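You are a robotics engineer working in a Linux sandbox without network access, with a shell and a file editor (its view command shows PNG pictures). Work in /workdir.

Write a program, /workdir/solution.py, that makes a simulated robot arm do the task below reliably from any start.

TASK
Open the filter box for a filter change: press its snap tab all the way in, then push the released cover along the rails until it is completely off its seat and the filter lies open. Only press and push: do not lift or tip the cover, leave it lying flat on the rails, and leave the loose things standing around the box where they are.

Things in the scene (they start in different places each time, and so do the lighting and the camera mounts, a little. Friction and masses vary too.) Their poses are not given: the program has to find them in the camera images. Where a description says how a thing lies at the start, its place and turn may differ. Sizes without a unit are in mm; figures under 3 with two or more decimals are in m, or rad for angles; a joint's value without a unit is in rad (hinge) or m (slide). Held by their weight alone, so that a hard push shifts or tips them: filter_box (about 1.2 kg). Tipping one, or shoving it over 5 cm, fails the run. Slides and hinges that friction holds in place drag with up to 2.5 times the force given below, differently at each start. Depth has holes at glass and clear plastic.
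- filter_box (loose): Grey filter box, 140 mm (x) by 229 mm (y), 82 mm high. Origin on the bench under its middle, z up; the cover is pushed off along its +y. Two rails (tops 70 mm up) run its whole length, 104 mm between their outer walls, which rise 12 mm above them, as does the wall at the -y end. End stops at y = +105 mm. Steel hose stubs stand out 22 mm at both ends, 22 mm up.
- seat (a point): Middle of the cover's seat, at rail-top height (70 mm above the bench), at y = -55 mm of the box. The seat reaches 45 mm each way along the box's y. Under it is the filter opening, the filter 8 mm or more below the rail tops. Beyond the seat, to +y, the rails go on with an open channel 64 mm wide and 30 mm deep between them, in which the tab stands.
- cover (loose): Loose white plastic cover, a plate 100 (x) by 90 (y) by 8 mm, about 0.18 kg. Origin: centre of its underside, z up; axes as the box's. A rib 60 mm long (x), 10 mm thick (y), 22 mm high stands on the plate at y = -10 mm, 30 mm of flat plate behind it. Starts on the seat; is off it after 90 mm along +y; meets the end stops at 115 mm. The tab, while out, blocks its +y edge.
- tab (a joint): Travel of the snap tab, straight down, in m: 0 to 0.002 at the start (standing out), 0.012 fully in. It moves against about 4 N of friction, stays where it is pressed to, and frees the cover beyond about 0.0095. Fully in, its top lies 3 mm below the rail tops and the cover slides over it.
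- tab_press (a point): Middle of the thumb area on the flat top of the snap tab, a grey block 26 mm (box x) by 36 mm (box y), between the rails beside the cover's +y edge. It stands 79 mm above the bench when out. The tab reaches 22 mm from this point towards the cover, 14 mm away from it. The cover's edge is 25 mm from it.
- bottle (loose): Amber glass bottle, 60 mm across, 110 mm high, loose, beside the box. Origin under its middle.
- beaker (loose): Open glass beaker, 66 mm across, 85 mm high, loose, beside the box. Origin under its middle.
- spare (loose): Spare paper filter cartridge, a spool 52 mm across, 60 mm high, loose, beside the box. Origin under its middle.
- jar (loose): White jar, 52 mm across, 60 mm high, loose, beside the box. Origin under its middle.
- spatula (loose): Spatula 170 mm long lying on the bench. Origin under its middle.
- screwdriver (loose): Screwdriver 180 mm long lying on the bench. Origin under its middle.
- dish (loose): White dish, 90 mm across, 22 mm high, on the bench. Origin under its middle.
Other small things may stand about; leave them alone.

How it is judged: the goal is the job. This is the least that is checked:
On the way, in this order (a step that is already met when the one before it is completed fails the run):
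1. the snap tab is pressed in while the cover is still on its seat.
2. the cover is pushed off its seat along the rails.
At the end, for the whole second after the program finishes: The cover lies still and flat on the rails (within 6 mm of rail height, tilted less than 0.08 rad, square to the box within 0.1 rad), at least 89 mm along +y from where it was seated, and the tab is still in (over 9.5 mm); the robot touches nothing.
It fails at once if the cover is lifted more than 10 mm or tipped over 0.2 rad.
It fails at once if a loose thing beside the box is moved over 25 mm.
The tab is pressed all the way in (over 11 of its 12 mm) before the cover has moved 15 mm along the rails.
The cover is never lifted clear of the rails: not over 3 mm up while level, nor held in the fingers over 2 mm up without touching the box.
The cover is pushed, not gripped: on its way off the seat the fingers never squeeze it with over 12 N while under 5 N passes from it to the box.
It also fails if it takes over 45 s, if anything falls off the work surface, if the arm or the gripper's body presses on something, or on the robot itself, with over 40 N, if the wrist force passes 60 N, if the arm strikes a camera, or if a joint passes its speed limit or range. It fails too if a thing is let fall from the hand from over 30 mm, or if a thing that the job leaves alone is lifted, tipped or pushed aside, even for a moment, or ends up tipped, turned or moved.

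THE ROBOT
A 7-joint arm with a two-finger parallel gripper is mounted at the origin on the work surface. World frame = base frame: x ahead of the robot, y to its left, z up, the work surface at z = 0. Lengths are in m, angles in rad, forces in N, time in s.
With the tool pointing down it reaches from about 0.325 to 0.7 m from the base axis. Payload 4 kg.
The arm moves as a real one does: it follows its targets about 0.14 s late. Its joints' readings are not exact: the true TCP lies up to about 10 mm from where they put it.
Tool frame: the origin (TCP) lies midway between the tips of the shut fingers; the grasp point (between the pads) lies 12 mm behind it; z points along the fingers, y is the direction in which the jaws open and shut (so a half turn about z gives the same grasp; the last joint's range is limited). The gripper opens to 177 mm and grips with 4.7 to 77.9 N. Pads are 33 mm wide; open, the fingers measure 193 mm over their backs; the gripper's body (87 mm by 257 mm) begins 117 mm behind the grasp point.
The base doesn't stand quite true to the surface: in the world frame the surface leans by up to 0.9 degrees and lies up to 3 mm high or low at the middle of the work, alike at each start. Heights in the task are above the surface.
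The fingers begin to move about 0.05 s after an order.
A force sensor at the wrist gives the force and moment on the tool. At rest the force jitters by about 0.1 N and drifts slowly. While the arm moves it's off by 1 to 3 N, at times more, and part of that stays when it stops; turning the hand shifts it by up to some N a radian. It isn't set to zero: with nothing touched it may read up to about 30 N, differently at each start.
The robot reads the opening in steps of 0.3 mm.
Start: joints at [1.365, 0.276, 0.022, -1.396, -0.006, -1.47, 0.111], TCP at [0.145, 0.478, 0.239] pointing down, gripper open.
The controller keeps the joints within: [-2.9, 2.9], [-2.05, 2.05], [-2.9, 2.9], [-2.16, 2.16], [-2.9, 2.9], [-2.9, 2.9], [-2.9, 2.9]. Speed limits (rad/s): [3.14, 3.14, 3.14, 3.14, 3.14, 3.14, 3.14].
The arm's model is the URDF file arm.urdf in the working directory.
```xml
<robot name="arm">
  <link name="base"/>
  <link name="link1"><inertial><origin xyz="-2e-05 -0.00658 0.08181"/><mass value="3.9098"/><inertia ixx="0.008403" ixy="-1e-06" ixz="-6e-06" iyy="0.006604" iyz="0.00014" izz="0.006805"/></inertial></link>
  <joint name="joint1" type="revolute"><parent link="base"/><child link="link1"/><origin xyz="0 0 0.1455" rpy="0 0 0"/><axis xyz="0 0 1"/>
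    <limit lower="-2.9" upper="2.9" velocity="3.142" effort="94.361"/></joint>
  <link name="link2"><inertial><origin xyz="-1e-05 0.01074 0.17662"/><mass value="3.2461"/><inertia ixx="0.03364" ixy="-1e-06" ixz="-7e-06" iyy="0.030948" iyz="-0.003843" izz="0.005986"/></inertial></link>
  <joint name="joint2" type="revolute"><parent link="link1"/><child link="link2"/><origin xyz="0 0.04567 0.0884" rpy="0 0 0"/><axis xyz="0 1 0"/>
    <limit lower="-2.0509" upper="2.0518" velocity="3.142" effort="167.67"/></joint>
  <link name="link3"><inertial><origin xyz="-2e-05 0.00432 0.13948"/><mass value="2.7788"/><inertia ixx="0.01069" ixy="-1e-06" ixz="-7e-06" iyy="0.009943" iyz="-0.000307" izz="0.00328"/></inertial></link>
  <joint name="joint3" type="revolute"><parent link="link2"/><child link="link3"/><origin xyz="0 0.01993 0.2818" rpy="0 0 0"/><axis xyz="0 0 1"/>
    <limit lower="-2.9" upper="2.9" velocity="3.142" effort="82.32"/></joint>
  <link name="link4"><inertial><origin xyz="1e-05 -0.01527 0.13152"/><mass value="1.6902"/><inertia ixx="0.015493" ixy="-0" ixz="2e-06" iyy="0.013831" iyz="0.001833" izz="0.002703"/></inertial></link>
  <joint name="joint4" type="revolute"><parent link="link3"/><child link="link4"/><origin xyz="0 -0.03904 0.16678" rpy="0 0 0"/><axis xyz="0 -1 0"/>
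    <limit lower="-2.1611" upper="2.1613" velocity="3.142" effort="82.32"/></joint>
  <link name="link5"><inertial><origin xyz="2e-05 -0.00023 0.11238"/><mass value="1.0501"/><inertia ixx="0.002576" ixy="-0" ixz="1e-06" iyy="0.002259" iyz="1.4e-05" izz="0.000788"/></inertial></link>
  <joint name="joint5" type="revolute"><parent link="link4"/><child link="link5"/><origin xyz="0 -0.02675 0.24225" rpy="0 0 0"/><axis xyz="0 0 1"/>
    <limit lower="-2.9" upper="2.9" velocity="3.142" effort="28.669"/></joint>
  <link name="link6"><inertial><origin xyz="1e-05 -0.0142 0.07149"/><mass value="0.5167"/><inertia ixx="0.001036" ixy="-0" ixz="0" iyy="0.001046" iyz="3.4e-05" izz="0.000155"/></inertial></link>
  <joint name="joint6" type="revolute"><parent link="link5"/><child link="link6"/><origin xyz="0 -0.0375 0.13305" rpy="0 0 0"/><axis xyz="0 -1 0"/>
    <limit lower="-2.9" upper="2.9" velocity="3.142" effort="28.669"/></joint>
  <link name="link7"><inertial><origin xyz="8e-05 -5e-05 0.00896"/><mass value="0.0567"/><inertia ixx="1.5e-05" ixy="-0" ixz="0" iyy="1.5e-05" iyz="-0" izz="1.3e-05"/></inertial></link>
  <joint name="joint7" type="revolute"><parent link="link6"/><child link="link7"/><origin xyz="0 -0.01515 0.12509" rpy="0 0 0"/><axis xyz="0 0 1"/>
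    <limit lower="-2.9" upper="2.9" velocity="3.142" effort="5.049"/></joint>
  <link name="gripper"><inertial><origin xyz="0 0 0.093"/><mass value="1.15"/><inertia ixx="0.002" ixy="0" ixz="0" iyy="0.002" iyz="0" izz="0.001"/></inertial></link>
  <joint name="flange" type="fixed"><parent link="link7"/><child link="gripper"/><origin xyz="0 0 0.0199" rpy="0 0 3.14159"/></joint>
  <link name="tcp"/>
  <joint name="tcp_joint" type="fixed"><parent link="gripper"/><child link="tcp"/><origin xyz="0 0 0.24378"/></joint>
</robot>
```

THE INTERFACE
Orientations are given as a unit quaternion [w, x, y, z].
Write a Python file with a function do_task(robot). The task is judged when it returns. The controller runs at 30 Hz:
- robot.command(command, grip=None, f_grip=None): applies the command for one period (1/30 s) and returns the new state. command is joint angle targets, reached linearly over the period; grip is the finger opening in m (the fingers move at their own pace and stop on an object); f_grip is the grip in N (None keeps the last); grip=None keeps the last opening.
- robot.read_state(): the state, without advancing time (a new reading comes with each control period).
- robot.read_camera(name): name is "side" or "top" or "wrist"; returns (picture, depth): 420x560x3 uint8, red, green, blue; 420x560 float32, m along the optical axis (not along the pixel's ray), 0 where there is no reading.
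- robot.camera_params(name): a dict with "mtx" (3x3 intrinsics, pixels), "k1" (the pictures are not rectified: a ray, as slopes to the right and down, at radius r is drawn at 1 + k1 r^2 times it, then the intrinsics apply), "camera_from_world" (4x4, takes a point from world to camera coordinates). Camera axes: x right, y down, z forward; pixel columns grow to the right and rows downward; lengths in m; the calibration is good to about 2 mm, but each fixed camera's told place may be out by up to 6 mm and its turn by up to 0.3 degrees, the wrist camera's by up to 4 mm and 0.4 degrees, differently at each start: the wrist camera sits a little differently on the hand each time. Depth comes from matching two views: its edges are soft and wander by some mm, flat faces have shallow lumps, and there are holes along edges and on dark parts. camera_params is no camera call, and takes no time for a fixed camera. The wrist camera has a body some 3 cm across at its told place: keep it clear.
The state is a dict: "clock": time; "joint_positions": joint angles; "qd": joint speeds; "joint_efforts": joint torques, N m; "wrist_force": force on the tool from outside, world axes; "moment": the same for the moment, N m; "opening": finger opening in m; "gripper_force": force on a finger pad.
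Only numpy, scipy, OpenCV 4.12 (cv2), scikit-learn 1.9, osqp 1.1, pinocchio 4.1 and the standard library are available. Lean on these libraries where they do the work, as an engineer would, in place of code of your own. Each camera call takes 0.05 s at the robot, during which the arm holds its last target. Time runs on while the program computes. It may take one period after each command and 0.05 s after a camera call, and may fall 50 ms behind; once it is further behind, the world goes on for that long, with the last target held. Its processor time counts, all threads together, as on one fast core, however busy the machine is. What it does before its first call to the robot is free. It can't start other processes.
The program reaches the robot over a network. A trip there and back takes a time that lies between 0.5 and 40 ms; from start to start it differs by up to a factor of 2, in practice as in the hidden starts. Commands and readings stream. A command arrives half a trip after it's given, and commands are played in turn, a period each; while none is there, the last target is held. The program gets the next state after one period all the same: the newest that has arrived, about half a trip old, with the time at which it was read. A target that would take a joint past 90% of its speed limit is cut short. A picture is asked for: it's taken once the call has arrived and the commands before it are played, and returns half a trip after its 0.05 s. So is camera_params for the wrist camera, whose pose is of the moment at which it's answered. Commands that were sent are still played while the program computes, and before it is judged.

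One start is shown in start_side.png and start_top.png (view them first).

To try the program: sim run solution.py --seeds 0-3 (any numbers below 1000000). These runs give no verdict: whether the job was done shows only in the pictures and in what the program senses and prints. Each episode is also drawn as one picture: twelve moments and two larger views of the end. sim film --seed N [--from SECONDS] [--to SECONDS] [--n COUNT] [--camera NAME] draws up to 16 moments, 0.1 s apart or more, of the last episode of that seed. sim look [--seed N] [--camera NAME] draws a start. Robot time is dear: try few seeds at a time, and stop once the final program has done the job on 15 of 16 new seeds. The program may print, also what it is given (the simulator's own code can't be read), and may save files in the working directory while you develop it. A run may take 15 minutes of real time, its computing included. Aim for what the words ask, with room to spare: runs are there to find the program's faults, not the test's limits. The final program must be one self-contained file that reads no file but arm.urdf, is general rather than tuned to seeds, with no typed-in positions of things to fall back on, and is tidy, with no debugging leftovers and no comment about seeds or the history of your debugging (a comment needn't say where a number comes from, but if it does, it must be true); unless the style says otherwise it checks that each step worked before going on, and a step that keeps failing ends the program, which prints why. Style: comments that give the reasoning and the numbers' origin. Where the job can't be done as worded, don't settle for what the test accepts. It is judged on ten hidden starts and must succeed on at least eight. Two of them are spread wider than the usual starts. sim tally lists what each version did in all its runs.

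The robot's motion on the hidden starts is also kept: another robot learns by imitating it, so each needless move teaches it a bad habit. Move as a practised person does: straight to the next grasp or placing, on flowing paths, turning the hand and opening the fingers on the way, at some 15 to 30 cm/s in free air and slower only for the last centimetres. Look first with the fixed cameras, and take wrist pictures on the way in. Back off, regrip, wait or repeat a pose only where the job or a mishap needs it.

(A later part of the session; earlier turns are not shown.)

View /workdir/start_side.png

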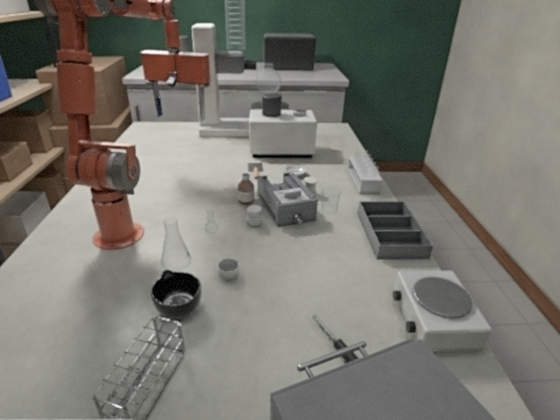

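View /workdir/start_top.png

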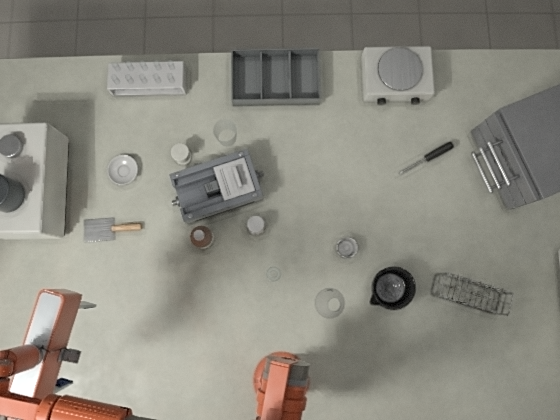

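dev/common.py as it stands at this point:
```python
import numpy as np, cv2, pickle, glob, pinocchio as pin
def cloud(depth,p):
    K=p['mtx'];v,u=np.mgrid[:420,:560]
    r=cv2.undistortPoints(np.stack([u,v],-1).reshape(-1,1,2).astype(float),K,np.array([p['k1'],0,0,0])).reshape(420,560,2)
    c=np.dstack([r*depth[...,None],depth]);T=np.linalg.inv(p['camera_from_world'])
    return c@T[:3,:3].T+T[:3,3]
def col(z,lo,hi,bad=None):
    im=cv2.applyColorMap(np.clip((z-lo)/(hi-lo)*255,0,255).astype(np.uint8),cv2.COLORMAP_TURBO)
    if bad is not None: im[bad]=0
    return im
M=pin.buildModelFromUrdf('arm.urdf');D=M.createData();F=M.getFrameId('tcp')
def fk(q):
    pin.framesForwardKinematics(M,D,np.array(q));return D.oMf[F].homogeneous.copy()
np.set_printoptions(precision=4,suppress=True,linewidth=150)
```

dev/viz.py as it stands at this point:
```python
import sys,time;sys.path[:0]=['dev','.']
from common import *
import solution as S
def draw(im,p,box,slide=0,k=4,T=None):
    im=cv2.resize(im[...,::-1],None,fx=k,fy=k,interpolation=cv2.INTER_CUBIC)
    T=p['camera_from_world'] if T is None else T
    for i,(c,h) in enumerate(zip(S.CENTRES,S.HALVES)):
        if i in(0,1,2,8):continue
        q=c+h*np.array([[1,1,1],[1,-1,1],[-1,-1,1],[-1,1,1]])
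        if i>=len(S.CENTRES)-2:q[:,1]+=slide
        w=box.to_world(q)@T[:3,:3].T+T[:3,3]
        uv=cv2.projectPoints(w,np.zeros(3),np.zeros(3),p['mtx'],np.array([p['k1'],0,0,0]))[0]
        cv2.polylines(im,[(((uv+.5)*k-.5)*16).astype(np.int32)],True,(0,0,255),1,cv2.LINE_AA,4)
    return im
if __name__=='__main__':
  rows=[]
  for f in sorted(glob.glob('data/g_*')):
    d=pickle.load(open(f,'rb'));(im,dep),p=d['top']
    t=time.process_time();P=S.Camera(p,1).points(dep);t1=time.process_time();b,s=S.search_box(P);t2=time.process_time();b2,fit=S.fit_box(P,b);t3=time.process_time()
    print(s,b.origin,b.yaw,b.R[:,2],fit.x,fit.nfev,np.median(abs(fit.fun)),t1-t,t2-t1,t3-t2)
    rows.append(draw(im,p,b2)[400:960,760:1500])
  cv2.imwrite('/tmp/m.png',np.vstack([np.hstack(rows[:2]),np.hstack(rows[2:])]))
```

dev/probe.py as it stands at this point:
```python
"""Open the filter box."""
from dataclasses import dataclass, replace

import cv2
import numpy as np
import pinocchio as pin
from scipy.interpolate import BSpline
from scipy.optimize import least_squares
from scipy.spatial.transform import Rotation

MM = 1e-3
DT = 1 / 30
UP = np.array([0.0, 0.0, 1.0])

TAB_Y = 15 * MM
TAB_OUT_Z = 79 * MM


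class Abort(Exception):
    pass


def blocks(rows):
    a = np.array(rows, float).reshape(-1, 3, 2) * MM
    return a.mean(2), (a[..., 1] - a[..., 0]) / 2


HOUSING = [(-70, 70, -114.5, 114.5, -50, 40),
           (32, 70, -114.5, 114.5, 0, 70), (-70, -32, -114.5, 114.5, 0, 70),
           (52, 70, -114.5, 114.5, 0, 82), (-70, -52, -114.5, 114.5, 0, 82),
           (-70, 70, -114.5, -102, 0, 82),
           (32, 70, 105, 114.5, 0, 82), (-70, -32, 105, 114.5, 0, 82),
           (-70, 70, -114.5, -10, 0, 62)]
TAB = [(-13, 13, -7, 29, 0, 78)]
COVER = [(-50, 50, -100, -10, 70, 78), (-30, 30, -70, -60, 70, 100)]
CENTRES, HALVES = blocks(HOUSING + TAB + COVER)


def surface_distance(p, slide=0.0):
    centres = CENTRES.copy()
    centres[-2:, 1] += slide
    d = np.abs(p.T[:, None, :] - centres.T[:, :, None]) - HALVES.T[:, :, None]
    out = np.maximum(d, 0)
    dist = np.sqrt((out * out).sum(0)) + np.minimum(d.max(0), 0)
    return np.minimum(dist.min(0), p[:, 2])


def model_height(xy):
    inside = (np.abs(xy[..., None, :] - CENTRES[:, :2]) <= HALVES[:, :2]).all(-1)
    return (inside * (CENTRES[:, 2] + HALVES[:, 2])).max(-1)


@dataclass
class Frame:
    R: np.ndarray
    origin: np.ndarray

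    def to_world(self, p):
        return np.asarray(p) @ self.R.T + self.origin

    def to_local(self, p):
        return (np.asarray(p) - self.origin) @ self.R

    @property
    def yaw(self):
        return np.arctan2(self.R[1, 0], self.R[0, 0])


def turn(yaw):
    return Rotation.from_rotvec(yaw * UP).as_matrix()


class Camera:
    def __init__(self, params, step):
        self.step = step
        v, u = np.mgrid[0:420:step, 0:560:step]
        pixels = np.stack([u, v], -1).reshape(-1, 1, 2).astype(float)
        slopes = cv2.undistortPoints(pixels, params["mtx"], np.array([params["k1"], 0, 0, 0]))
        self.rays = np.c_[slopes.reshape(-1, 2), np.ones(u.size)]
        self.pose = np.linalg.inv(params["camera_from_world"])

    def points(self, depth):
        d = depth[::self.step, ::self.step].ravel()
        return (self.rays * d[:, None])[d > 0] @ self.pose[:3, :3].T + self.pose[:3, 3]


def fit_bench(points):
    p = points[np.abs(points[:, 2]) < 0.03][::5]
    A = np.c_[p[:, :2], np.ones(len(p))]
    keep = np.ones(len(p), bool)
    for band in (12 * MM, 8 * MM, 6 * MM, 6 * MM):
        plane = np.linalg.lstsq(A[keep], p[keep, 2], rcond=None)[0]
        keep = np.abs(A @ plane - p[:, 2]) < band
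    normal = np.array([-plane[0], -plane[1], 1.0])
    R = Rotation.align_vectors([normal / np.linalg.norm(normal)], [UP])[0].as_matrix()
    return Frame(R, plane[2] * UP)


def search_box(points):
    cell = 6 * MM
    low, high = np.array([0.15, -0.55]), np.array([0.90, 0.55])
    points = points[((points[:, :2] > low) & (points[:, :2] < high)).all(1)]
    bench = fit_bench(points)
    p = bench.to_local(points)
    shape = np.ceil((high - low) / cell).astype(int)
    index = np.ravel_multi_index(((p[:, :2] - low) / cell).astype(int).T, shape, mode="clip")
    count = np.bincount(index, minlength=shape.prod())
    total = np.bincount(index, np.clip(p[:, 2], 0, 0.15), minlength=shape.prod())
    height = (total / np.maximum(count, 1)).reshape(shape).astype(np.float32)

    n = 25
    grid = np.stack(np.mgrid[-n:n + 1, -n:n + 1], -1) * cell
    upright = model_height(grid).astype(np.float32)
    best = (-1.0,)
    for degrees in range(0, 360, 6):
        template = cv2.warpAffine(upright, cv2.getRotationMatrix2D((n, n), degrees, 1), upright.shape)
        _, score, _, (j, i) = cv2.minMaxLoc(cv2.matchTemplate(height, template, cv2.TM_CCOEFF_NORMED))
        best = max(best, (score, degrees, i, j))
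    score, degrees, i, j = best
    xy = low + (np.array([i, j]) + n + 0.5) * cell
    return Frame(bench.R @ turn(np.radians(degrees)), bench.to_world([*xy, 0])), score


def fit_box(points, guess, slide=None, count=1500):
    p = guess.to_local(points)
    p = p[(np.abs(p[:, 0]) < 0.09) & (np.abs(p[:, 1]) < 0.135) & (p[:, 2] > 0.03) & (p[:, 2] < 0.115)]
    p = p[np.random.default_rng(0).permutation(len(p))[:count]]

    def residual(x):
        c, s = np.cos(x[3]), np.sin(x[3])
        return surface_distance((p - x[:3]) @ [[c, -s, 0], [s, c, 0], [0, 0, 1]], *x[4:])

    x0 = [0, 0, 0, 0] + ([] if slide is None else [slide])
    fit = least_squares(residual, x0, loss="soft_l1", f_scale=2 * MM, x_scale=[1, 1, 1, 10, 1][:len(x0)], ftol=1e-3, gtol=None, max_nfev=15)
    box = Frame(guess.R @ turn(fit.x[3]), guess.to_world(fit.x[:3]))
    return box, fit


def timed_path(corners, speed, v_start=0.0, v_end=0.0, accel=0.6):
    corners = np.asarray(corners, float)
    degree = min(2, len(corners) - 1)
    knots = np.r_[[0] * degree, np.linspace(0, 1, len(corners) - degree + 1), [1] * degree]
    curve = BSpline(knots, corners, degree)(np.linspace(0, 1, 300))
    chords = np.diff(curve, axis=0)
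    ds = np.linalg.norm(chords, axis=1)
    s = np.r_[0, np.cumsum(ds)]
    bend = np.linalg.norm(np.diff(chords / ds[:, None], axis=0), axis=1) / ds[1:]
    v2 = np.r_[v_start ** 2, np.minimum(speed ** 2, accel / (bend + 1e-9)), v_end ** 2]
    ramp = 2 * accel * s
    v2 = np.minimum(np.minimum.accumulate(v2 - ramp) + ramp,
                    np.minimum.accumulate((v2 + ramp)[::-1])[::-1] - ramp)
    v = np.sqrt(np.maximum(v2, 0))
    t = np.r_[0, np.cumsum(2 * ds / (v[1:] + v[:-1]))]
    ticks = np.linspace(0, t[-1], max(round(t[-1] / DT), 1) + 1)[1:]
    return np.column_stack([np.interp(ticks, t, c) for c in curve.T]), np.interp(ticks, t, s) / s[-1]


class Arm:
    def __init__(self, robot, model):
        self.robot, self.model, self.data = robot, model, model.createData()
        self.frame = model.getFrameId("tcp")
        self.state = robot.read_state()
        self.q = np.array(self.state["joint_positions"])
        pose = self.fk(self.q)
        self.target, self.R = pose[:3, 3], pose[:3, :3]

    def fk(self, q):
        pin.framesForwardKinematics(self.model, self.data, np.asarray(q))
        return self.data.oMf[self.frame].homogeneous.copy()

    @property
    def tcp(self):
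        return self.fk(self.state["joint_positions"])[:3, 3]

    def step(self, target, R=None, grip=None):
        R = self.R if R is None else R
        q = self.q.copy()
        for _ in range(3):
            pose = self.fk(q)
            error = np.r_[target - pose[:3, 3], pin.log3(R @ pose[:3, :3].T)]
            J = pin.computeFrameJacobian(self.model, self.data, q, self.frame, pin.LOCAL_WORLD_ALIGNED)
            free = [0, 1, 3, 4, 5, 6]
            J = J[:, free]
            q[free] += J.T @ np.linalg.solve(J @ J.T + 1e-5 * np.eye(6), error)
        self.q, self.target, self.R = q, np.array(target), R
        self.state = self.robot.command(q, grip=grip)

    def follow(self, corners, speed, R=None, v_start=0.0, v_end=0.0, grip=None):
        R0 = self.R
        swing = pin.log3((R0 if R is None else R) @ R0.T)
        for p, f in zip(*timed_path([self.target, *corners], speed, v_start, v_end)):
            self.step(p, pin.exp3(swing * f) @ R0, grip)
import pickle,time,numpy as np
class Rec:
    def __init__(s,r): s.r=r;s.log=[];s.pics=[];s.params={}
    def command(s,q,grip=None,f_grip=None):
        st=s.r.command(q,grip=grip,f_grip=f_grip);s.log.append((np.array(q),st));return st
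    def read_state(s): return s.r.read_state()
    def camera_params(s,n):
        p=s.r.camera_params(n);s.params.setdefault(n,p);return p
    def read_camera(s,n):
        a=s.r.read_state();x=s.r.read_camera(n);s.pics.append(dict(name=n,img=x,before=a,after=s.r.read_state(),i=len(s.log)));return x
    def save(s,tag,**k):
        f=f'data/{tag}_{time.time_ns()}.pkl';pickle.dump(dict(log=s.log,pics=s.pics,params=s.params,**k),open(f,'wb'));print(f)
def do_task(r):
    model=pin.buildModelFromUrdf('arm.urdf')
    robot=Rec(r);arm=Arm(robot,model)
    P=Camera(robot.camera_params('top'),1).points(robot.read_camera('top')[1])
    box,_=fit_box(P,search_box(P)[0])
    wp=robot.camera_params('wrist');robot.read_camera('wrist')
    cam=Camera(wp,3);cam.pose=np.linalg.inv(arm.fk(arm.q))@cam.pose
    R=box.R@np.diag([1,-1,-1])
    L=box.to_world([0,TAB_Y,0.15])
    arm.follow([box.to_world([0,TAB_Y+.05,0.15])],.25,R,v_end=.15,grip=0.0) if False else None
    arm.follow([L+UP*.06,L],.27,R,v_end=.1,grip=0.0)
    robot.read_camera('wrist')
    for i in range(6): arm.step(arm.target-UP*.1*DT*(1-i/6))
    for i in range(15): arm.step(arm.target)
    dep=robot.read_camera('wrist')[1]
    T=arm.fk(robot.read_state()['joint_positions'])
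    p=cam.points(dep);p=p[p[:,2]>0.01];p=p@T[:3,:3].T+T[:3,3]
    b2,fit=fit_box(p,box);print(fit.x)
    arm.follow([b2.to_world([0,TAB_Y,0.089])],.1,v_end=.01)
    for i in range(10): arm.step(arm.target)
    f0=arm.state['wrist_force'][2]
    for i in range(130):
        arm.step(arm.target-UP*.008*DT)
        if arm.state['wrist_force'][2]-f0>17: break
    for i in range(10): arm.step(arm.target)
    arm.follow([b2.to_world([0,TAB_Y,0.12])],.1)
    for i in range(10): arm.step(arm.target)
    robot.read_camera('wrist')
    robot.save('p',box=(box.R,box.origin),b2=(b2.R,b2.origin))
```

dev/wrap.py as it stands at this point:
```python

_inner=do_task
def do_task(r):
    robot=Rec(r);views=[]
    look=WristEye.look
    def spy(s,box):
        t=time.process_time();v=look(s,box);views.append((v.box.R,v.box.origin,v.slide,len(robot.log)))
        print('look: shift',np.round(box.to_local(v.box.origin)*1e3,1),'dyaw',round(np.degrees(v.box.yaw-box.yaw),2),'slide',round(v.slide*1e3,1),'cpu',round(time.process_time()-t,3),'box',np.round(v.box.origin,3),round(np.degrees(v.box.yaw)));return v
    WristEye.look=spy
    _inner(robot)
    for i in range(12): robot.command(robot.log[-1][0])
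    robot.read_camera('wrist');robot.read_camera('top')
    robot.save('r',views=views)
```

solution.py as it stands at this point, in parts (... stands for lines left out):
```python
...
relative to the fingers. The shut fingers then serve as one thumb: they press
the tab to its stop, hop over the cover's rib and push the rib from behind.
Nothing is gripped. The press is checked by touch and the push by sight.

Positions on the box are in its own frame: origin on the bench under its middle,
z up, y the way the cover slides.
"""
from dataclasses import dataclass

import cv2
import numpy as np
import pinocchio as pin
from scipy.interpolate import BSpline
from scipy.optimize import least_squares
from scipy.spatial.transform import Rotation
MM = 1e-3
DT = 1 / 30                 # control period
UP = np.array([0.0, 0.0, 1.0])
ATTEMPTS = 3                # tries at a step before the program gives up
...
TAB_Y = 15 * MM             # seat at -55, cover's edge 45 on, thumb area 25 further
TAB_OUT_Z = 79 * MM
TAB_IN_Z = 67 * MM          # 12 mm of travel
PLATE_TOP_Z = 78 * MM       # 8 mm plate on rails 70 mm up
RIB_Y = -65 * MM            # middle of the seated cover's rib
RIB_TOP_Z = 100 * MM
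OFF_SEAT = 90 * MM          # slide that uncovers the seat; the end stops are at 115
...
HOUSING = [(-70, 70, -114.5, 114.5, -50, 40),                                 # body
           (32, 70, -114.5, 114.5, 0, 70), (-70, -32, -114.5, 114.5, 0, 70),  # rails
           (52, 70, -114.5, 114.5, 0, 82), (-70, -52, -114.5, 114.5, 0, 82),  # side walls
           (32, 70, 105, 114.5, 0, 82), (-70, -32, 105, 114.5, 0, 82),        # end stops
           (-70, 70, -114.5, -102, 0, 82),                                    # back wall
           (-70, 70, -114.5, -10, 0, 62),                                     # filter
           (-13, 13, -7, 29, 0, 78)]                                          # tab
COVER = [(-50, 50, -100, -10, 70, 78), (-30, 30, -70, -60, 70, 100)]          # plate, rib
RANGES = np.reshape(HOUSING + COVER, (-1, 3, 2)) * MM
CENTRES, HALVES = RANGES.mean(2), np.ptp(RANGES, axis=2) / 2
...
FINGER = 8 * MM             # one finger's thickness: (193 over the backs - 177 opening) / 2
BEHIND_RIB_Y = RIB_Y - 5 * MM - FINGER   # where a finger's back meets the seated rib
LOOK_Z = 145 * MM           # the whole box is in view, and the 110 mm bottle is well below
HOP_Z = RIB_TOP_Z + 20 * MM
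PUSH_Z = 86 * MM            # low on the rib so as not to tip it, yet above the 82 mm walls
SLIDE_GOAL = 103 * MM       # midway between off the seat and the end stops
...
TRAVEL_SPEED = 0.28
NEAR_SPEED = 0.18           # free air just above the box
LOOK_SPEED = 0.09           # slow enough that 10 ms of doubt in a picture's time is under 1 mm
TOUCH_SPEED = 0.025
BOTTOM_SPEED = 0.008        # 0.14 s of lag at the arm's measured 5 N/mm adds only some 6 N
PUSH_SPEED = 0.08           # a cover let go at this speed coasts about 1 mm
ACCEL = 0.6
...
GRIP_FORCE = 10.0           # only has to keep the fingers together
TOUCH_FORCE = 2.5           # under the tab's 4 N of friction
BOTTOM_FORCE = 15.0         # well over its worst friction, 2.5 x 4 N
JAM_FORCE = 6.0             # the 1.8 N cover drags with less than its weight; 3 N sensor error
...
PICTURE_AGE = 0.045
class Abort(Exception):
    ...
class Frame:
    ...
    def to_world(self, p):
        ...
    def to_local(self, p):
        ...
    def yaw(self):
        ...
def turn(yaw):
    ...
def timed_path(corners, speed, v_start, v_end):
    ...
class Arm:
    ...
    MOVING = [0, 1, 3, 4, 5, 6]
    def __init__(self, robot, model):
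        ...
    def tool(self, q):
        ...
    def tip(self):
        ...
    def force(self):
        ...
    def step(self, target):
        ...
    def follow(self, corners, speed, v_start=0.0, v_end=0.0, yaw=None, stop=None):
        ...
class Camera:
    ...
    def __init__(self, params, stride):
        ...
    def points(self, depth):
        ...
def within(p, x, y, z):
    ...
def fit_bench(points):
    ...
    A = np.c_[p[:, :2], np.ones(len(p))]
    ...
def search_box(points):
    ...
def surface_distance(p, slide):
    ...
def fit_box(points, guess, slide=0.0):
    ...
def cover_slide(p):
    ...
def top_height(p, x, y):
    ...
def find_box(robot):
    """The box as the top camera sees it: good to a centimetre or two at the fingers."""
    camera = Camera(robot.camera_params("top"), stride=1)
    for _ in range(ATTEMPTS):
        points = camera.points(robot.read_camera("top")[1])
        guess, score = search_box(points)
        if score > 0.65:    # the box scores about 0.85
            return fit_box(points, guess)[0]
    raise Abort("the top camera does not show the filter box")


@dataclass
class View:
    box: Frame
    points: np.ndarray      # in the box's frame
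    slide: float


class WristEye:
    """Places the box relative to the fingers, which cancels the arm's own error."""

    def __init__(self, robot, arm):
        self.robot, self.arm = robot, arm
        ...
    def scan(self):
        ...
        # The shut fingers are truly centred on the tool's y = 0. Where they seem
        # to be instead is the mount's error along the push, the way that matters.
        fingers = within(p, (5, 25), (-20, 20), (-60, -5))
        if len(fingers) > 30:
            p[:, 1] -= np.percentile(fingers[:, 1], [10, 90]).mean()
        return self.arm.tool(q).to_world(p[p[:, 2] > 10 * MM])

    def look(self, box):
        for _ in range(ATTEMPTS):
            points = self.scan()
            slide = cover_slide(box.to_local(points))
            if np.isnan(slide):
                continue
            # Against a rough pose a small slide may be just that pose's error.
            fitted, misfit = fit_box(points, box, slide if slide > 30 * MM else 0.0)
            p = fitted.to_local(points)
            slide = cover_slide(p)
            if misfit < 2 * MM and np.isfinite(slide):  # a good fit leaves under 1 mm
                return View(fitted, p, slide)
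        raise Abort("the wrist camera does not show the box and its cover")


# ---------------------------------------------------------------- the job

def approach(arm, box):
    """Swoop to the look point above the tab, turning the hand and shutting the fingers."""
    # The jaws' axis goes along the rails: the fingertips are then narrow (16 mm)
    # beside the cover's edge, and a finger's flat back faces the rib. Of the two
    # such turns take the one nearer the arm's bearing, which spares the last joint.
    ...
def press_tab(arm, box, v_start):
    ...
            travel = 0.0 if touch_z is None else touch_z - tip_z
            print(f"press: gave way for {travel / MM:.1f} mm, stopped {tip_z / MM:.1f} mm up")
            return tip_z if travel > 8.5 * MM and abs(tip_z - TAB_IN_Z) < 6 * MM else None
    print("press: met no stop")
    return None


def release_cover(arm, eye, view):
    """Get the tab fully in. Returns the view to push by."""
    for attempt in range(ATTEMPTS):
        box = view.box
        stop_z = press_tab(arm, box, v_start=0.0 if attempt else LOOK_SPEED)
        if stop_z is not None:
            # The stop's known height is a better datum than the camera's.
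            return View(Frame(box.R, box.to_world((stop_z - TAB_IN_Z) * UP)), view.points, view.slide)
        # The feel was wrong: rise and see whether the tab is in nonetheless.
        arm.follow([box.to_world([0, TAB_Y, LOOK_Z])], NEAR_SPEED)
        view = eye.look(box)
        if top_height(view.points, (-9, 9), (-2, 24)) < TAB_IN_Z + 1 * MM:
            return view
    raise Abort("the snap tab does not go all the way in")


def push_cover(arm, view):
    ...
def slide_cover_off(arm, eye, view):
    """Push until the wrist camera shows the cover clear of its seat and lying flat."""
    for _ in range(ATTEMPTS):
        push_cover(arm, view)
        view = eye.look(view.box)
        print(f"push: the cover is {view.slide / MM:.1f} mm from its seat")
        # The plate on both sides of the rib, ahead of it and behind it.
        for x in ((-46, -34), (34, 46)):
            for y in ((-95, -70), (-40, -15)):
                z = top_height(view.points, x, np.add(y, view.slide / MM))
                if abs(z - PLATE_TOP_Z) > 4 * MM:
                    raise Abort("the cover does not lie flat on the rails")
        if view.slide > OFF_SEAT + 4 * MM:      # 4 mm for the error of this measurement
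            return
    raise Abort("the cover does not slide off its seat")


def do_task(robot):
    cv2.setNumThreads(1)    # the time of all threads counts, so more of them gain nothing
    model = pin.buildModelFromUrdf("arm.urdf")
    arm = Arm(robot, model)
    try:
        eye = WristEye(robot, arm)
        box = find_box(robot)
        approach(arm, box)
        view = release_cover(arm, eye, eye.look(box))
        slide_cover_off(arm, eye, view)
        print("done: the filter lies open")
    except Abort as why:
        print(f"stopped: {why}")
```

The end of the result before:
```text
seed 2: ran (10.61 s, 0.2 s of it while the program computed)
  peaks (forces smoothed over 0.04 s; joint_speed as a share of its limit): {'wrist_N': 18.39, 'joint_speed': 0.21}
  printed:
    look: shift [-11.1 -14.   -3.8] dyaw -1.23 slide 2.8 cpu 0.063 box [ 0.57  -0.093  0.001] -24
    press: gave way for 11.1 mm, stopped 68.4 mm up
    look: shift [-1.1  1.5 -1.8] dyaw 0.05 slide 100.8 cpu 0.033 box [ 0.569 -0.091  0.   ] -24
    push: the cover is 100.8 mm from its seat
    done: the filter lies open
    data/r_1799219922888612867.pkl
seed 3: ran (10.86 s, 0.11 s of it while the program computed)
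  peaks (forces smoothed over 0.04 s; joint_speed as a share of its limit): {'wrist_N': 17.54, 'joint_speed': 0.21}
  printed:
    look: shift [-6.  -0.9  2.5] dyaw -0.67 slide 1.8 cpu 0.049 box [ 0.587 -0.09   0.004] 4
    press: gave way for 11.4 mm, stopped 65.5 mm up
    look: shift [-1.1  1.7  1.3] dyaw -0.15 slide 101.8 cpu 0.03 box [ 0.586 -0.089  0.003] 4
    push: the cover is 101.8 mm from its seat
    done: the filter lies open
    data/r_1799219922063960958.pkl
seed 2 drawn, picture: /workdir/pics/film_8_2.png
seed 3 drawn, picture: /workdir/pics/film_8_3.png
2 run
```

```bash
cd /workdir; cat > dev/an.py <<'E'
import sys,time;sys.path[:0]=['dev','.']
from common import *
import solution as S
from viz import draw
n=int(sys.argv[1]);rows=[]
for k,f in enumerate(sorted(glob.glob('data/r_*'))[-n:]):
    d=pickle.load(open(f,'rb'));p=d['params']['wrist']
    X=np.linalg.inv(fk(d['pics'][0]['before']['joint_positions']))@np.linalg.inv(p['camera_from_world'])
    cam=S.Camera(p,2);cam.mount=S.Frame(X[:3,:3],X[:3,3])
    pic=d['pics'][-2];T=fk(pic['after']['joint_positions']);pt=cam.points(pic['img'][1]);P=pt[pt[:,2]>.01]@T[:3,:3].T+T[:3,3]
    b0=S.Frame(*d['views'][0][:2]);b,m=S.fit_box(P,S.Frame(*d['views'][-1][:2]),d['views'][-1][2]);sl=S.cover_slide(b.to_local(P))
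    pl=b.to_local(P)
    tab=S.top_height(pl,(-9,9),(-6,sl*1e3-103))
    L=d['log'];t=np.array([s['clock'] for q,s in L]);C=b0.to_local([fk(q)[:3,3] for q,s in L])*1e3;A=b0.to_local([fk(s['joint_positions'])[:3,3] for q,s in L])*1e3
    Fo=np.array([s['wrist_force'] for q,s in L])@b0.R
    i0=d['views'][0][3];ib=np.argmin(A[:,2]);ir=ib+np.argmin(A[ib:,1]);ie=ir+np.argmax(A[ir:,1])
    over=(A[ib:ir,1]<-52)&(A[ib:ir,1]>-78)
    iz=ir+np.argmax(C[ir:,1]>-85)
    print(f[-9:],'rest slide %.1f tab %.1f'%(sl*1e3,tab*1e3),'rib clr %.1f'%(A[ib:ir,2][over].min()-100),'push z',A[iz+8:ie,2].min().round(1),A[iz+8:ie,2].max().round(1),'ymax %.1f'%A[ie,1],'push F %.1f'%(Fo[iz,1]-Fo[iz:ie,1]).max(),'open',round(L[i0-1][1]['opening'],4),'gap',np.round(t[i0]-t[i0-1],3))
    rows.append(cv2.resize(draw(pic['img'][0],p,b,sl,k=2,T=np.linalg.inv(T@X))[200:700,160:1000],None,fx=.55,fy=.55,interpolation=cv2.INTER_AREA))
    if len(sys.argv)>2 and k==0:
        V=np.linalg.norm(np.gradient(A,t,axis=0),axis=1)
        for i in range(0,len(L),3):print(round(t[i],2),C[i].round(1),A[i].round(1),V[i].round(),(Fo[i]-Fo[i0]).round(1),round(L[i][1]['opening'],3),round(L[i][1]['gripper_force'],1))
while len(rows)%4:rows.append(rows[0]*0)
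cv2.imwrite('/tmp/m.png',np.vstack([np.hstack(rows[i:i+4]) for i in range(0,len(rows),4)]))
E
python dev/an.py 2 v; sim film --seed 2 --from 3.5 --to 10 --n 16 --camera wrist
```

View /workdir/pics/film_8_2.png

View /tmp/m.png

```text
60958.pkl rest slide 102.2 tab 67.5 rib clr 16.2 push z 82.2 84.6 ymax 25.8 push F 2.0 open 0.0005 gap 0.117
0.24 [-400.8  600.5  234.7] [-401.4  601.3  234.7] 0.0 [-0.3  0.8  1.3] 0.177 0.0
0.34 [-398.3  596.8  234.5] [-401.4  601.4  234.7] 7.0 [-0.4  0.6  1.1] 0.173 0.0
0.44 [-392.1  587.8  234. ] [-400.8  600.9  234. ] 44.0 [-0.6  1.5  0.8] 0.156 0.0
0.54 [-382.3  573.8  233.2] [-396.6  594.3  233.4] 110.0 [-0.8  1.6  1.4] 0.136 0.0
0.64 [-369.2  554.9  232.1] [-388.6  582.9  233.2] 169.0 [-0.2  1.6  1.8] 0.116 0.0
0.74 [-353.4  532.2  230.8] [-377.1  566.8  232.7] 225.0 [-0.6  1.4  1.7] 0.096 0.0
0.84 [-337.4  509.2  229.3] [-362.6  546.7  231.8] 264.0 [-0.3  2.3  0.3] 0.076 0.0
0.94 [-321.5  486.2  227.8] [-346.8  524.5  230.7] 277.0 [-0.5  0.6  1. ] 0.056 0.0
1.04 [-305.5  463.2  226.1] [-330.7  501.7  229.4] 281.0 [-0.3  1.5  0.2] 0.036 0.0
1.14 [-289.5  440.2  224.4] [-314.5  478.7  227.9] 282.0 [-0.1  0.8  0.5] 0.016 0.0
1.24 [-273.5  417.2  222.6] [-298.4  455.6  226.2] 282.0 [0.1 1.  2.1] 0.002 0.0
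1.34 [-257.6  394.2  220.6] [-282.4  432.5  224.5] 281.0 [0.1 0.5 2.1] 0.001 0.0
1.44 [-241.6  371.3  218.6] [-266.4  409.4  222.7] 281.0 [0.7 0.7 1.7] 0.001 0.0
1.54 [-225.7  348.3  216.4] [-250.5  386.4  220.7] 280.0 [-0.4 -0.8  0.3] 0.001 0.0
1.64 [-209.7  325.4  214. ] [-234.6  363.4  218.7] 280.0 [-0.6  0.8  1. ] 0.001 0.0
1.74 [-193.8  302.4  211.5] [-218.7  340.5  217.7] 279.0 [ 0.9 -0.5  2.4] 0.001 0.0
1.84 [-177.8  279.5  208.8] [-204.   316.9  214.5] 280.0 [-0.  -1.   1.5] 0.001 0.0
1.94 [-161.9  256.6  205.9] [-189.9  293.2  211.1] 276.0 [ 0.4 -0.9  1. ] 0.001 0.0
2.04 [-146.   233.7  202.7] [-174.4  270.5  208.3] 276.0 [-1.2  0.4  1.5] 0.001 0.0
2.14 [-130.1  210.9  199.3] [-158.6  248.   205.4] 276.0 [-0.9  0.4  1.5] 0.001 0.0
2.24 [-114.2  188.1  195.5] [-142.9  225.6  202.1] 276.0 [0.3 0.6 1.6] 0.001 0.0
2.34 [-98.4 165.3 191.2] [-127.2  203.2  198.6] 276.0 [0.3 1.  0.7] 0.001 0.0
2.44 [-82.6 142.6 186.5] [-111.4  180.8  194.7] 279.0 [-0.5 -0.1  1.8] 0.001 0.0
2.54 [-66.9 120.1 181.1] [-95.6 158.2 190.3] 279.0 [-0.8  0.3  1.6] 0.001 0.0
2.64 [-51.3  97.7 174.7] [-79.8 135.7 185.4] 279.0 [ 1.3  1.4 -0.1] 0.001 0.0
2.74 [-35.9  75.6 166.9] [-64.  113.3 179.7] 279.0 [0.4 0.9 1.5] 0.001 0.0
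2.84 [-23.   57.2 158.4] [-48.5  91.1 172.8] 279.0 [0.4 0.5 1.6] 0.001 0.0
2.94 [-13.9  44.2 150. ] [-33.6  69.3 164.8] 262.0 [0.1 0.3 0.4] 0.001 0.0
3.04 [ -8.4  36.5 142.5] [-22.8  52.2 156.4] 177.0 [-0.4 -0.9  1.1] 0.001 0.0
3.22 [ -6.2  30.9 135.8] [-11.4  37.8 144.7] 65.0 [-0.1  0.2  1.3] 0.001 0.0
3.32 [ -4.3  26.  128.4] [ -8.1  34.  139.9] 77.0 [-0.   0.4  1.5] 0.001 0.0
3.42 [ -2.7  22.  120.5] [ -5.4  29.6 133.5] 86.0 [-0.6  0.8  1.2] 0.001 0.0
3.52 [ -1.5  18.8 112.2] [ -1.8  25.  127.1] 87.0 [0.2 0.6 1.4] 0.001 0.0
3.62 [ -0.6  16.6 103.4] [ -0.6  21.4 118.7] 95.0 [-0.1  0.2  1. ] 0.001 0.0
3.72 [-0.1 15.4 94.5] [ -0.1  18.7 109.6] 94.0 [0.1 0.8 1.5] 0.001 0.0
3.82 [-0.  15.  87.2] [  0.2  16.8 100.5] 91.0 [0.2 0.5 0.9] 0.001 0.0
3.92 [-0.  15.  84.3] [ 0.1 15.9 92.2] 69.0 [0.3 0.8 1.1] 0.001 0.0
4.03 [-0.  15.  81.8] [ 0.1 15.6 87.1] 39.0 [0.  0.4 0.9] 0.001 0.0
4.12 [-0.  15.  79.3] [ 0.2 15.3 83.9] 28.0 [-0.2  0.5  1.2] 0.001 0.0
4.22 [-0.  15.  76.8] [ 0.2 15.1 81.2] 26.0 [0.1 0.7 1.2] 0.001 0.0
4.32 [-0.  15.  74.3] [ 0.1 15.1 78.6] 26.0 [-0.2  0.4  0.9] 0.001 0.0
4.42 [-0.  15.  71.8] [ 0.1 15.  76.1] 14.0 [-0.5  0.9  5.7] 0.001 2.8
4.53 [-0.  15.  69.6] [ 0.1 15.  74.8] 24.0 [-0.3  0.6  7.2] 0.001 2.9
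4.62 [-0. 15. 68.] [ 0.1 15.  72.5] 22.0 [-0.4  0.8  6.9] 0.001 2.9
4.72 [-0.  15.  66.7] [ 0.1 15.1 70.5] 17.0 [-0.2  0.8  6.5] 0.001 2.8
4.82 [-0.  15.  65.8] [ 0.1 15.1 69. ] 13.0 [-0.3  0.9  6.7] 0.001 2.8
4.92 [-0. 15. 65.] [ 0.1 15.1 67.8] 10.0 [-0.1  0.8  6.4] 0.001 2.8
5.03 [-0.  15.  64.2] [ 0.1 15.1 66.9] 9.0 [-0.1  0.6  6.4] 0.001 2.8
5.12 [-0.  15.  63.4] [ 0.1 15.1 66.1] 8.0 [0.1 0.8 6.6] 0.001 2.8
5.22 [-0.  15.  62.6] [ 0.1 15.1 65.6] 1.0 [-0.3  0.9  9.1] 0.001 4.1
5.32 [-0.  15.  61.8] [ 0.1 15.1 65.5] 1.0 [-1.   1.2 12.6] 0.001 5.8
5.42 [-0. 15. 61.] [ 0.2 15.1 65.5] 1.0 [-2.2  1.4 16.1] 0.001 7.6
5.52 [-0. 15. 64.] [ 0.2 15.1 65.5] 0.0 [-2.6  1.2 18.4] 0.001 8.7
5.62 [-0.  14.3 73. ] [ 0.2 15.1 65.5] 1.0 [-2.3  1.2 17.9] 0.001 8.5
5.72 [-0.  11.  87.6] [-0.3 15.  65.9] 39.0 [0.7 0.6 1.1] 0.001 0.0
5.82 [ -0.   3. 102.] [-4.1 14.1 74.3] 143.0 [-0.5  1.7 -0.4] 0.001 0.0
5.92 [ -0.   -9.2 111.8] [-1.6  7.9 89. ] 158.0 [-0.8  1.9  1.3] 0.001 0.0
6.02 [ -0.  -25.9 117.3] [ -0.6  -1.8 101. ] 157.0 [-0.7  1.1  1.1] 0.001 0.0
6.12 [ -0.  -43.8 118.5] [ -0.3 -15.8 110.5] 184.0 [-0.1  0.2  0.6] 0.001 0.0
6.22 [ -0.  -61.8 117.7] [  0.5 -33.1 118. ] 184.0 [-0.8  0.8  1.8] 0.001 0.0
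6.32 [ -0.  -79.3 115.1] [  0.3 -51.1 119.1] 180.0 [-0.7  0.8  1.3] 0.001 0.0
6.42 [ -0.  -91.4 110. ] [ -0.  -69.1 117.3] 184.0 [0.3 0.5 0.8] 0.001 0.0
6.52 [ -0.  -96.  103.4] [ -1.6 -86.3 113.2] 138.0 [-1.4 -1.3  1. ] 0.001 0.0
6.62 [ -0.  -95.3  94. ] [ -1.9 -93.1 107.2] 79.0 [-0.1  1.8  0.8] 0.001 0.0
6.72 [ -0.  -90.6  86.8] [  1.1 -96.2 101.2] 81.0 [1.  0.2 1.7] 0.001 0.0
6.82 [ -0.  -82.2  84.5] [  0.3 -94.4  92.7] 84.0 [-0.5 -0.2  0.3] 0.001 0.0
6.92 [ -0.  -74.2  84.5] [ -0.1 -88.1  86.8] 97.0 [0.1 0.1 1.2] 0.001 0.0
7.02 [ -0.  -66.1  84.5] [ -0.6 -79.4  82.5] 87.0 [0.1 0.1 0.1] 0.001 0.0
7.12 [ -0.  -58.1  84.5] [ -0.3 -71.2  82.3] 84.0 [ 0.2  0.2 -0.1] 0.001 0.2
7.22 [ -0.  -50.   84.5] [ -0.1 -62.9  83. ] 82.0 [0.3 0.3 0.5] 0.001 0.2
7.32 [ -0.  -42.   84.5] [  0.1 -54.9  83.7] 81.0 [-0.2 -0.2  0.8] 0.001 0.2
7.42 [ -0.  -34.   84.5] [  0.1 -46.9  84.1] 80.0 [-0.1  0.5  0.6] 0.001 0.2
7.52 [ -0.  -25.9  84.5] [  0.1 -38.9  84.4] 80.0 [0.3 0.  0.4] 0.001 0.2
7.62 [ -0.  -17.9  84.5] [  0.1 -30.9  84.5] 80.0 [0.1 0.3 0.5] 0.001 0.2
7.72 [-0.  -9.9 84.5] [  0.1 -22.9  84.5] 80.0 [-0.3 -0.3  0.7] 0.001 0.2
7.82 [-0.  -1.8 84.5] [  0.1 -15.   84.5] 80.0 [-0.4 -0.3  0.9] 0.001 0.2
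7.92 [-0.   6.2 84.5] [ 0.1 -7.  84.5] 80.0 [-0.5  0.   1.1] 0.001 0.2
8.02 [-0.  14.3 84.5] [ 0.1  1.  84.6] 80.0 [-0.5  0.2  1.3] 0.001 0.2
8.12 [-0.  22.  84.5] [ 0.1  9.  84.6] 80.0 [-0.1 -0.3  1.2] 0.001 0.2
8.22 [-0.  25.  84.5] [ 0.1 16.9 84.6] 73.0 [-0.4  0.5  0.8] 0.001 0.2
8.32 [-0. 22. 85.] [ 0.3 23.2 84.6] 54.0 [-0.3  0.2  0.9] 0.001 0.2
8.43 [-0.  15.4 90.4] [ 0.5 25.1 84.7] 22.0 [-0.3 -0.4  1.3] 0.001 0.0
8.52 [ -0.   10.3 103.8] [-1.1 21.7 86.1] 77.0 [-0.   0.7 -0.2] 0.001 0.0
8.62 [ -0.    7.8 121.5] [-1.6 15.4 95.4] 146.0 [-0.1  0.8  0.4] 0.001 0.0
8.72 [ -0.    7.1 134.9] [ -0.7   8.6 110.4] 164.0 [ 0.3 -0.6  0.5] 0.001 0.0
8.82 [ -0.    7.  142.1] [  0.    7.  125.2] 132.0 [-0.7  0.8  1.2] 0.001 0.0
9.01 [ -0.    7.  143.5] [  0.    6.2 140.5] 35.0 [0.1 0.4 1.3] 0.001 0.0
9.11 [ -0.    7.  143.5] [ -0.2   6.3 142.3] 9.0 [-0.1  0.9  1. ] 0.001 0.0
9.21 [ -0.    7.  143.5] [ -0.3   6.3 142.8] 3.0 [-0.3  0.5  1.1] 0.001 0.0
9.31 [ -0.    7.  143.5] [ -0.3   6.3 143. ] 2.0 [-0.4  0.6  1. ] 0.001 0.0
12867.pkl rest slide 100.6 tab 67.5 rib clr 18.9 push z 86.4 87.9 ymax 25.7 push F 1.0 open 0.0005 gap 0.175
picture: /workdir/pics/part_0_2.png
```

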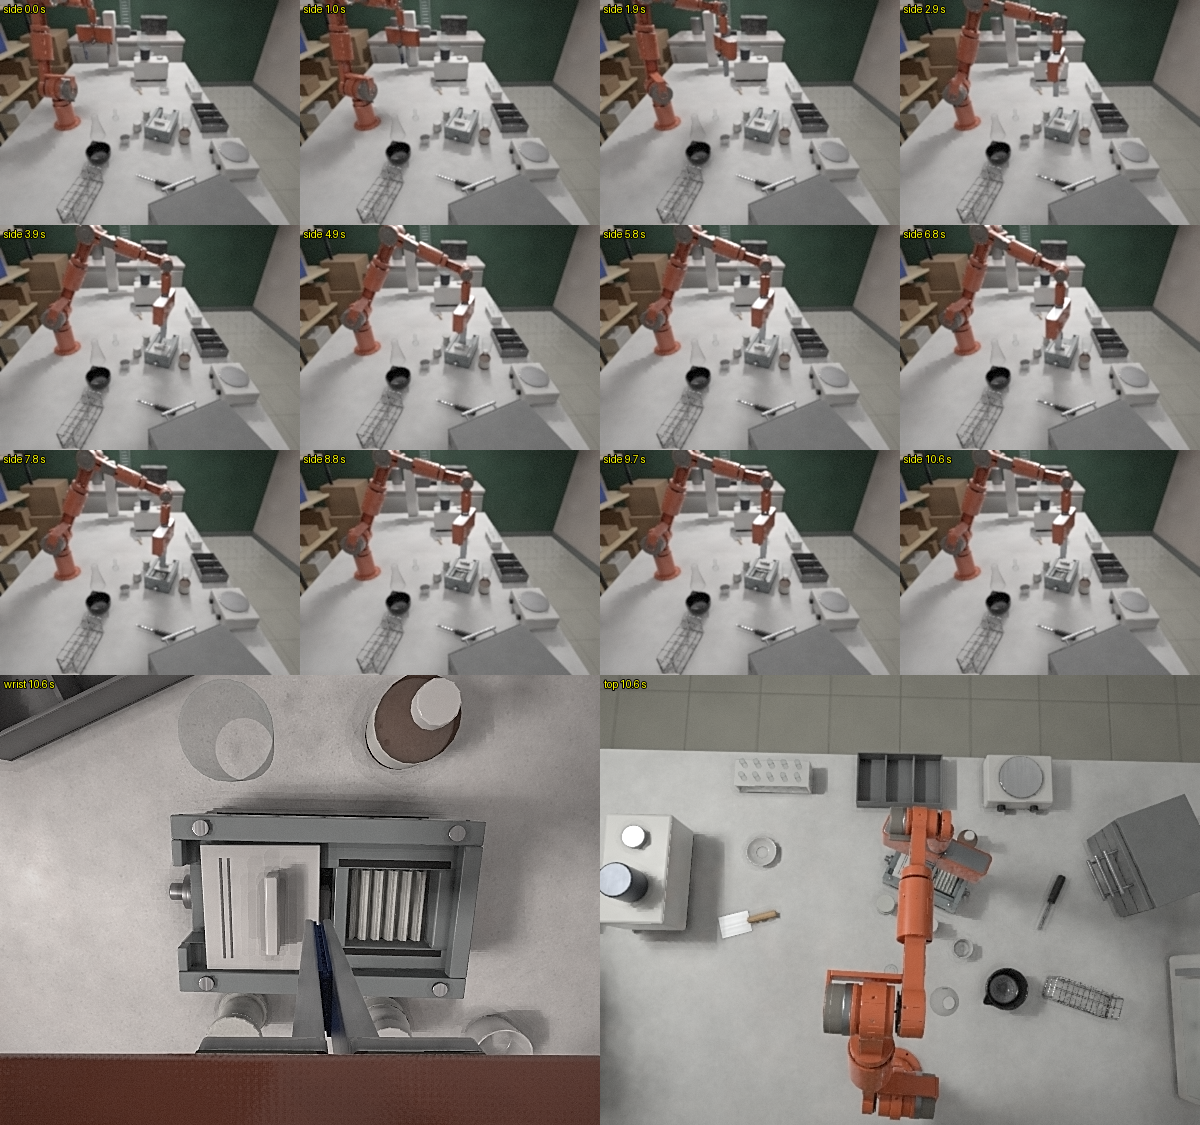

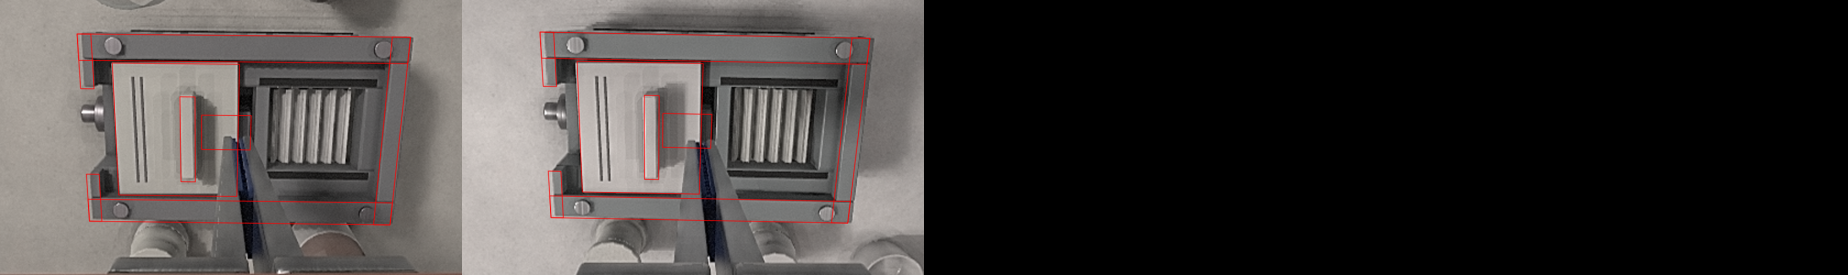

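```bash
cd /workdir; python - <<'E'
s=open('solution.py').read()
a=s.index("    def look(self, box):");b=s.index("# ---------------------------------------------------------------- the job")
s=s[:a]+'''    def look(self, box, pushed=False):
        """Refit the box. Until it has been pushed, the cover is known to be seated."""
        for _ in range(ATTEMPTS):
            points = self.scan()
            slide = cover_slide(box.to_local(points)) if pushed else 0.0
            if np.isnan(slide):
                continue
            fitted, misfit = fit_box(points, box, slide)
            p = fitted.to_local(points)
            slide = cover_slide(p)
            if misfit < 2 * MM and np.isfinite(slide):  # a good fit leaves under 1 mm
                return View(fitted, p, slide)
        raise Abort("the wrist camera does not show the box and its cover")


'''+s[b:]
s=s.replace('''    slide: float

''','''    slide: float

    def tab_stands_out(self):
        """Only meaningful while the cover has not slid over the tab."""
        z = top_height(self.points, (-9, 9), (-2, 24))
        return not z < TAB_IN_Z + 1.5 * MM      # a hidden tab (NaN) counts as out

''',1)
s=s.replace('''        if top_height(view.points, (-9, 9), (-2, 24)) < TAB_IN_Z + 1 * MM:
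''','''        if not view.tab_stands_out():
''')
s=s.replace('''def release_cover(arm, eye, view):
    """Get the tab fully in. Returns the view to push by."""
    for attempt in range(ATTEMPTS):
        box = view.box
        stop_z = press_tab(arm, box, v_start=0.0 if attempt else LOOK_SPEED)
''','''def release_cover(arm, eye, view, v_start=0.0):
    """Get the tab fully in. Returns the view to push by."""
    for attempt in range(ATTEMPTS):
        box = view.box
        stop_z = press_tab(arm, box, 0.0 if attempt else v_start)
''')
s=s.replace('''            return View(Frame(box.R, box.to_world((stop_z - TAB_IN_Z) * UP)), view.points, view.slide)
''','''            return replace(view, box=Frame(box.R, box.to_world((stop_z - TAB_IN_Z) * UP)))
''').replace("import dataclass\n","import dataclass, replace\n")
s=s.replace('''    for _ in range(ATTEMPTS):
        push_cover(arm, view)
        view = eye.look(view.box)
''','''    for attempt in range(ATTEMPTS):
        # A cover that has hardly moved may have been stopped by the tab.
        if attempt and view.slide < 8 * MM and view.tab_stands_out():
            view = release_cover(arm, eye, view)
        push_cover(arm, view)
        view = eye.look(view.box, pushed=True)
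''')
s=s.replace("release_cover(arm, eye, eye.look(box))","release_cover(arm, eye, eye.look(box), v_start=LOOK_SPEED)")
s=s.replace("# The plate on both sides of the rib, ahead of it and behind it.","# Flat means that the plate's four corners all lie at its seated height.")
open('solution.py','w').write(s)
w=open('dev/wrap.py').read().replace("def spy(s,box):","def spy(s,box,**k):").replace("look(s,box);","look(s,box,**k);")
open('dev/wrap.py','w').write(w)
E
cat > /tmp/c.py <<'E'
import sys,time;sys.path[:0]=['dev','.']
from common import *
import solution as S
rng=np.random.default_rng(1)
# wrist fit: basin of convergence
for f in sorted(glob.glob('data/r_*')):
    d=pickle.load(open(f,'rb'));p=d['params']['wrist']
    X=np.linalg.inv(fk(d['pics'][0]['before']['joint_positions']))@np.linalg.inv(p['camera_from_world'])
    cam=S.Camera(p,3);cam.mount=S.Frame(X[:3,:3],X[:3,3])
    pic=d['pics'][1];T=fk(pic['after']['joint_positions']);pt=cam.points(pic['img'][1]);P=pt[pt[:,2]>.01]@T[:3,:3].T+T[:3,3]
    b,m=S.fit_box(P,S.Frame(*d['views'][0][:2]))
    for amp in (10,20,27):
        E=[]
        for i in range(100):
            e=rng.uniform(-1,1,4)*[amp,amp,min(amp*.7,14),3]
            g=S.Frame(b.R@S.turn(np.radians(e[3])),b.to_world(e[:3]/1e3));t=time.process_time();c,m=S.fit_box(P,g)
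            E.append([*abs(b.to_local(c.origin))*1e3,abs(np.degrees(c.yaw-b.yaw)),m*1e3,time.process_time()-t])
        E=np.array(E);print(amp,'max',E.max(0),'med',np.median(E,0),(E[:,:3].max(1)>2.5).sum())
# top search: runner-up (flipped or elsewhere)
for f in sorted(glob.glob('data/g_*')):
    d=pickle.load(open(f,'rb'));(im,dep),p=d['top'];P=S.Camera(p,1).points(dep);b,s=S.search_box(P)
    l=b.to_local(P);m=(abs(l[:,0])<.08)&(abs(l[:,1])<.14)
    Q=P.copy();Q[m,2]-=l[m,2]
    R=l.copy();R[m,:2]*=-1;b3,s3=S.search_box(b.to_world(R))
    print(round(s,3),'without box',round(S.search_box(Q)[1],3),'flipped',round(s3,3),round(np.degrees(b3.yaw-b.yaw)))
# reach
class Fake:
    def __init__(s):s.q=np.array([1.367,0.28,0.026,-1.396,-0.004,-1.468,0.111]);s.v=0;s.Q=[]
    def read_state(s):return dict(joint_positions=s.q,wrist_force=np.zeros(3),opening=0)
    def command(s,q,**k):s.v=max(s.v,abs(q-s.q).max()*30);s.q=q;s.Q.append(q);return s.read_state()
import io,contextlib
for x in (.36,.42,.55,.64,.68):
  for y in (-.3,0,.3):
    out=[]
    for yaw in (-60,0,60,180):
        r=Fake();a=S.Arm(r,M);b=S.Frame(S.turn(np.radians(yaw)),np.array([x,y,0]))
        try:
            with contextlib.redirect_stdout(io.StringIO()):
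                S.approach(a,b);S.press_tab(a,b,.09);S.push_cover(a,S.View(b,None,0))
            out.append(round(r.v,2))
        except S.Abort as e: out.append('X')
    print(x,y,round(np.hypot(x,y),2),*out)
E
OMP_NUM_THREADS=1 python /tmp/c.py
```

```text
10 max [0.6183 0.7787 0.1157 0.5528 0.5842 0.0566] med [0.2033 0.2703 0.0417 0.1993 0.5309 0.0355] 0
20 max [10.4534  4.3961  7.4042  3.981   3.1321  0.093 ] med [0.3026 0.3022 0.0422 0.2832 0.5347 0.0467] 6
27 max [11.2332  8.2647  7.3034  5.6078  2.6915  0.0846] med [0.4849 0.3145 0.037  0.3463 0.5436 0.0546] 8
10 max [0.4785 0.6342 0.1307 0.3325 0.7747 0.0497] med [0.1145 0.1642 0.0462 0.0863 0.7017 0.0352] 0
20 max [11.7204  7.1545  7.7844  2.7228  2.6165  0.0789] med [0.1988 0.1815 0.0662 0.1044 0.7105 0.0417] 5
27 max [11.6872  3.968   7.9617  3.3429  2.9272  0.0849] med [0.2558 0.1827 0.0678 0.1545 0.7164 0.0461] 9
0.848 without box 0.512 flipped 0.851 180
0.862 without box 0.523 flipped 0.865 -180
0.859 without box 0.504 flipped 0.861 180
0.87 without box 0.443 flipped 0.871 -180
0.36 -0.3 0.47 1.03 1.05 1.08 1.06
0.36 0 0.36 X 0.82 0.85 0.85
0.36 0.3 0.47 1.35 0.8 0.57 0.72
0.42 -0.3 0.52 0.93 0.94 0.97 0.96
0.42 0 0.42 0.75 0.75 0.77 0.77
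0.42 0.3 0.52 1.25 0.64 0.57 0.57
0.55 -0.3 0.63 0.79 0.8 0.9 0.81
0.55 0 0.55 0.65 0.66 0.67 0.67
0.55 0.3 0.63 1.07 0.56 0.57 0.56
0.64 -0.3 0.71 0.83 0.77 X 0.83
0.64 0 0.64 0.63 0.62 0.82 0.63
0.64 0.3 0.71 0.91 0.6 0.93 0.62
0.68 -0.3 0.74 1.04 X X 1.03
0.68 0 0.68 0.64 0.61 1.2 0.62
0.68 0.3 0.74 1.0 0.83 X X
```

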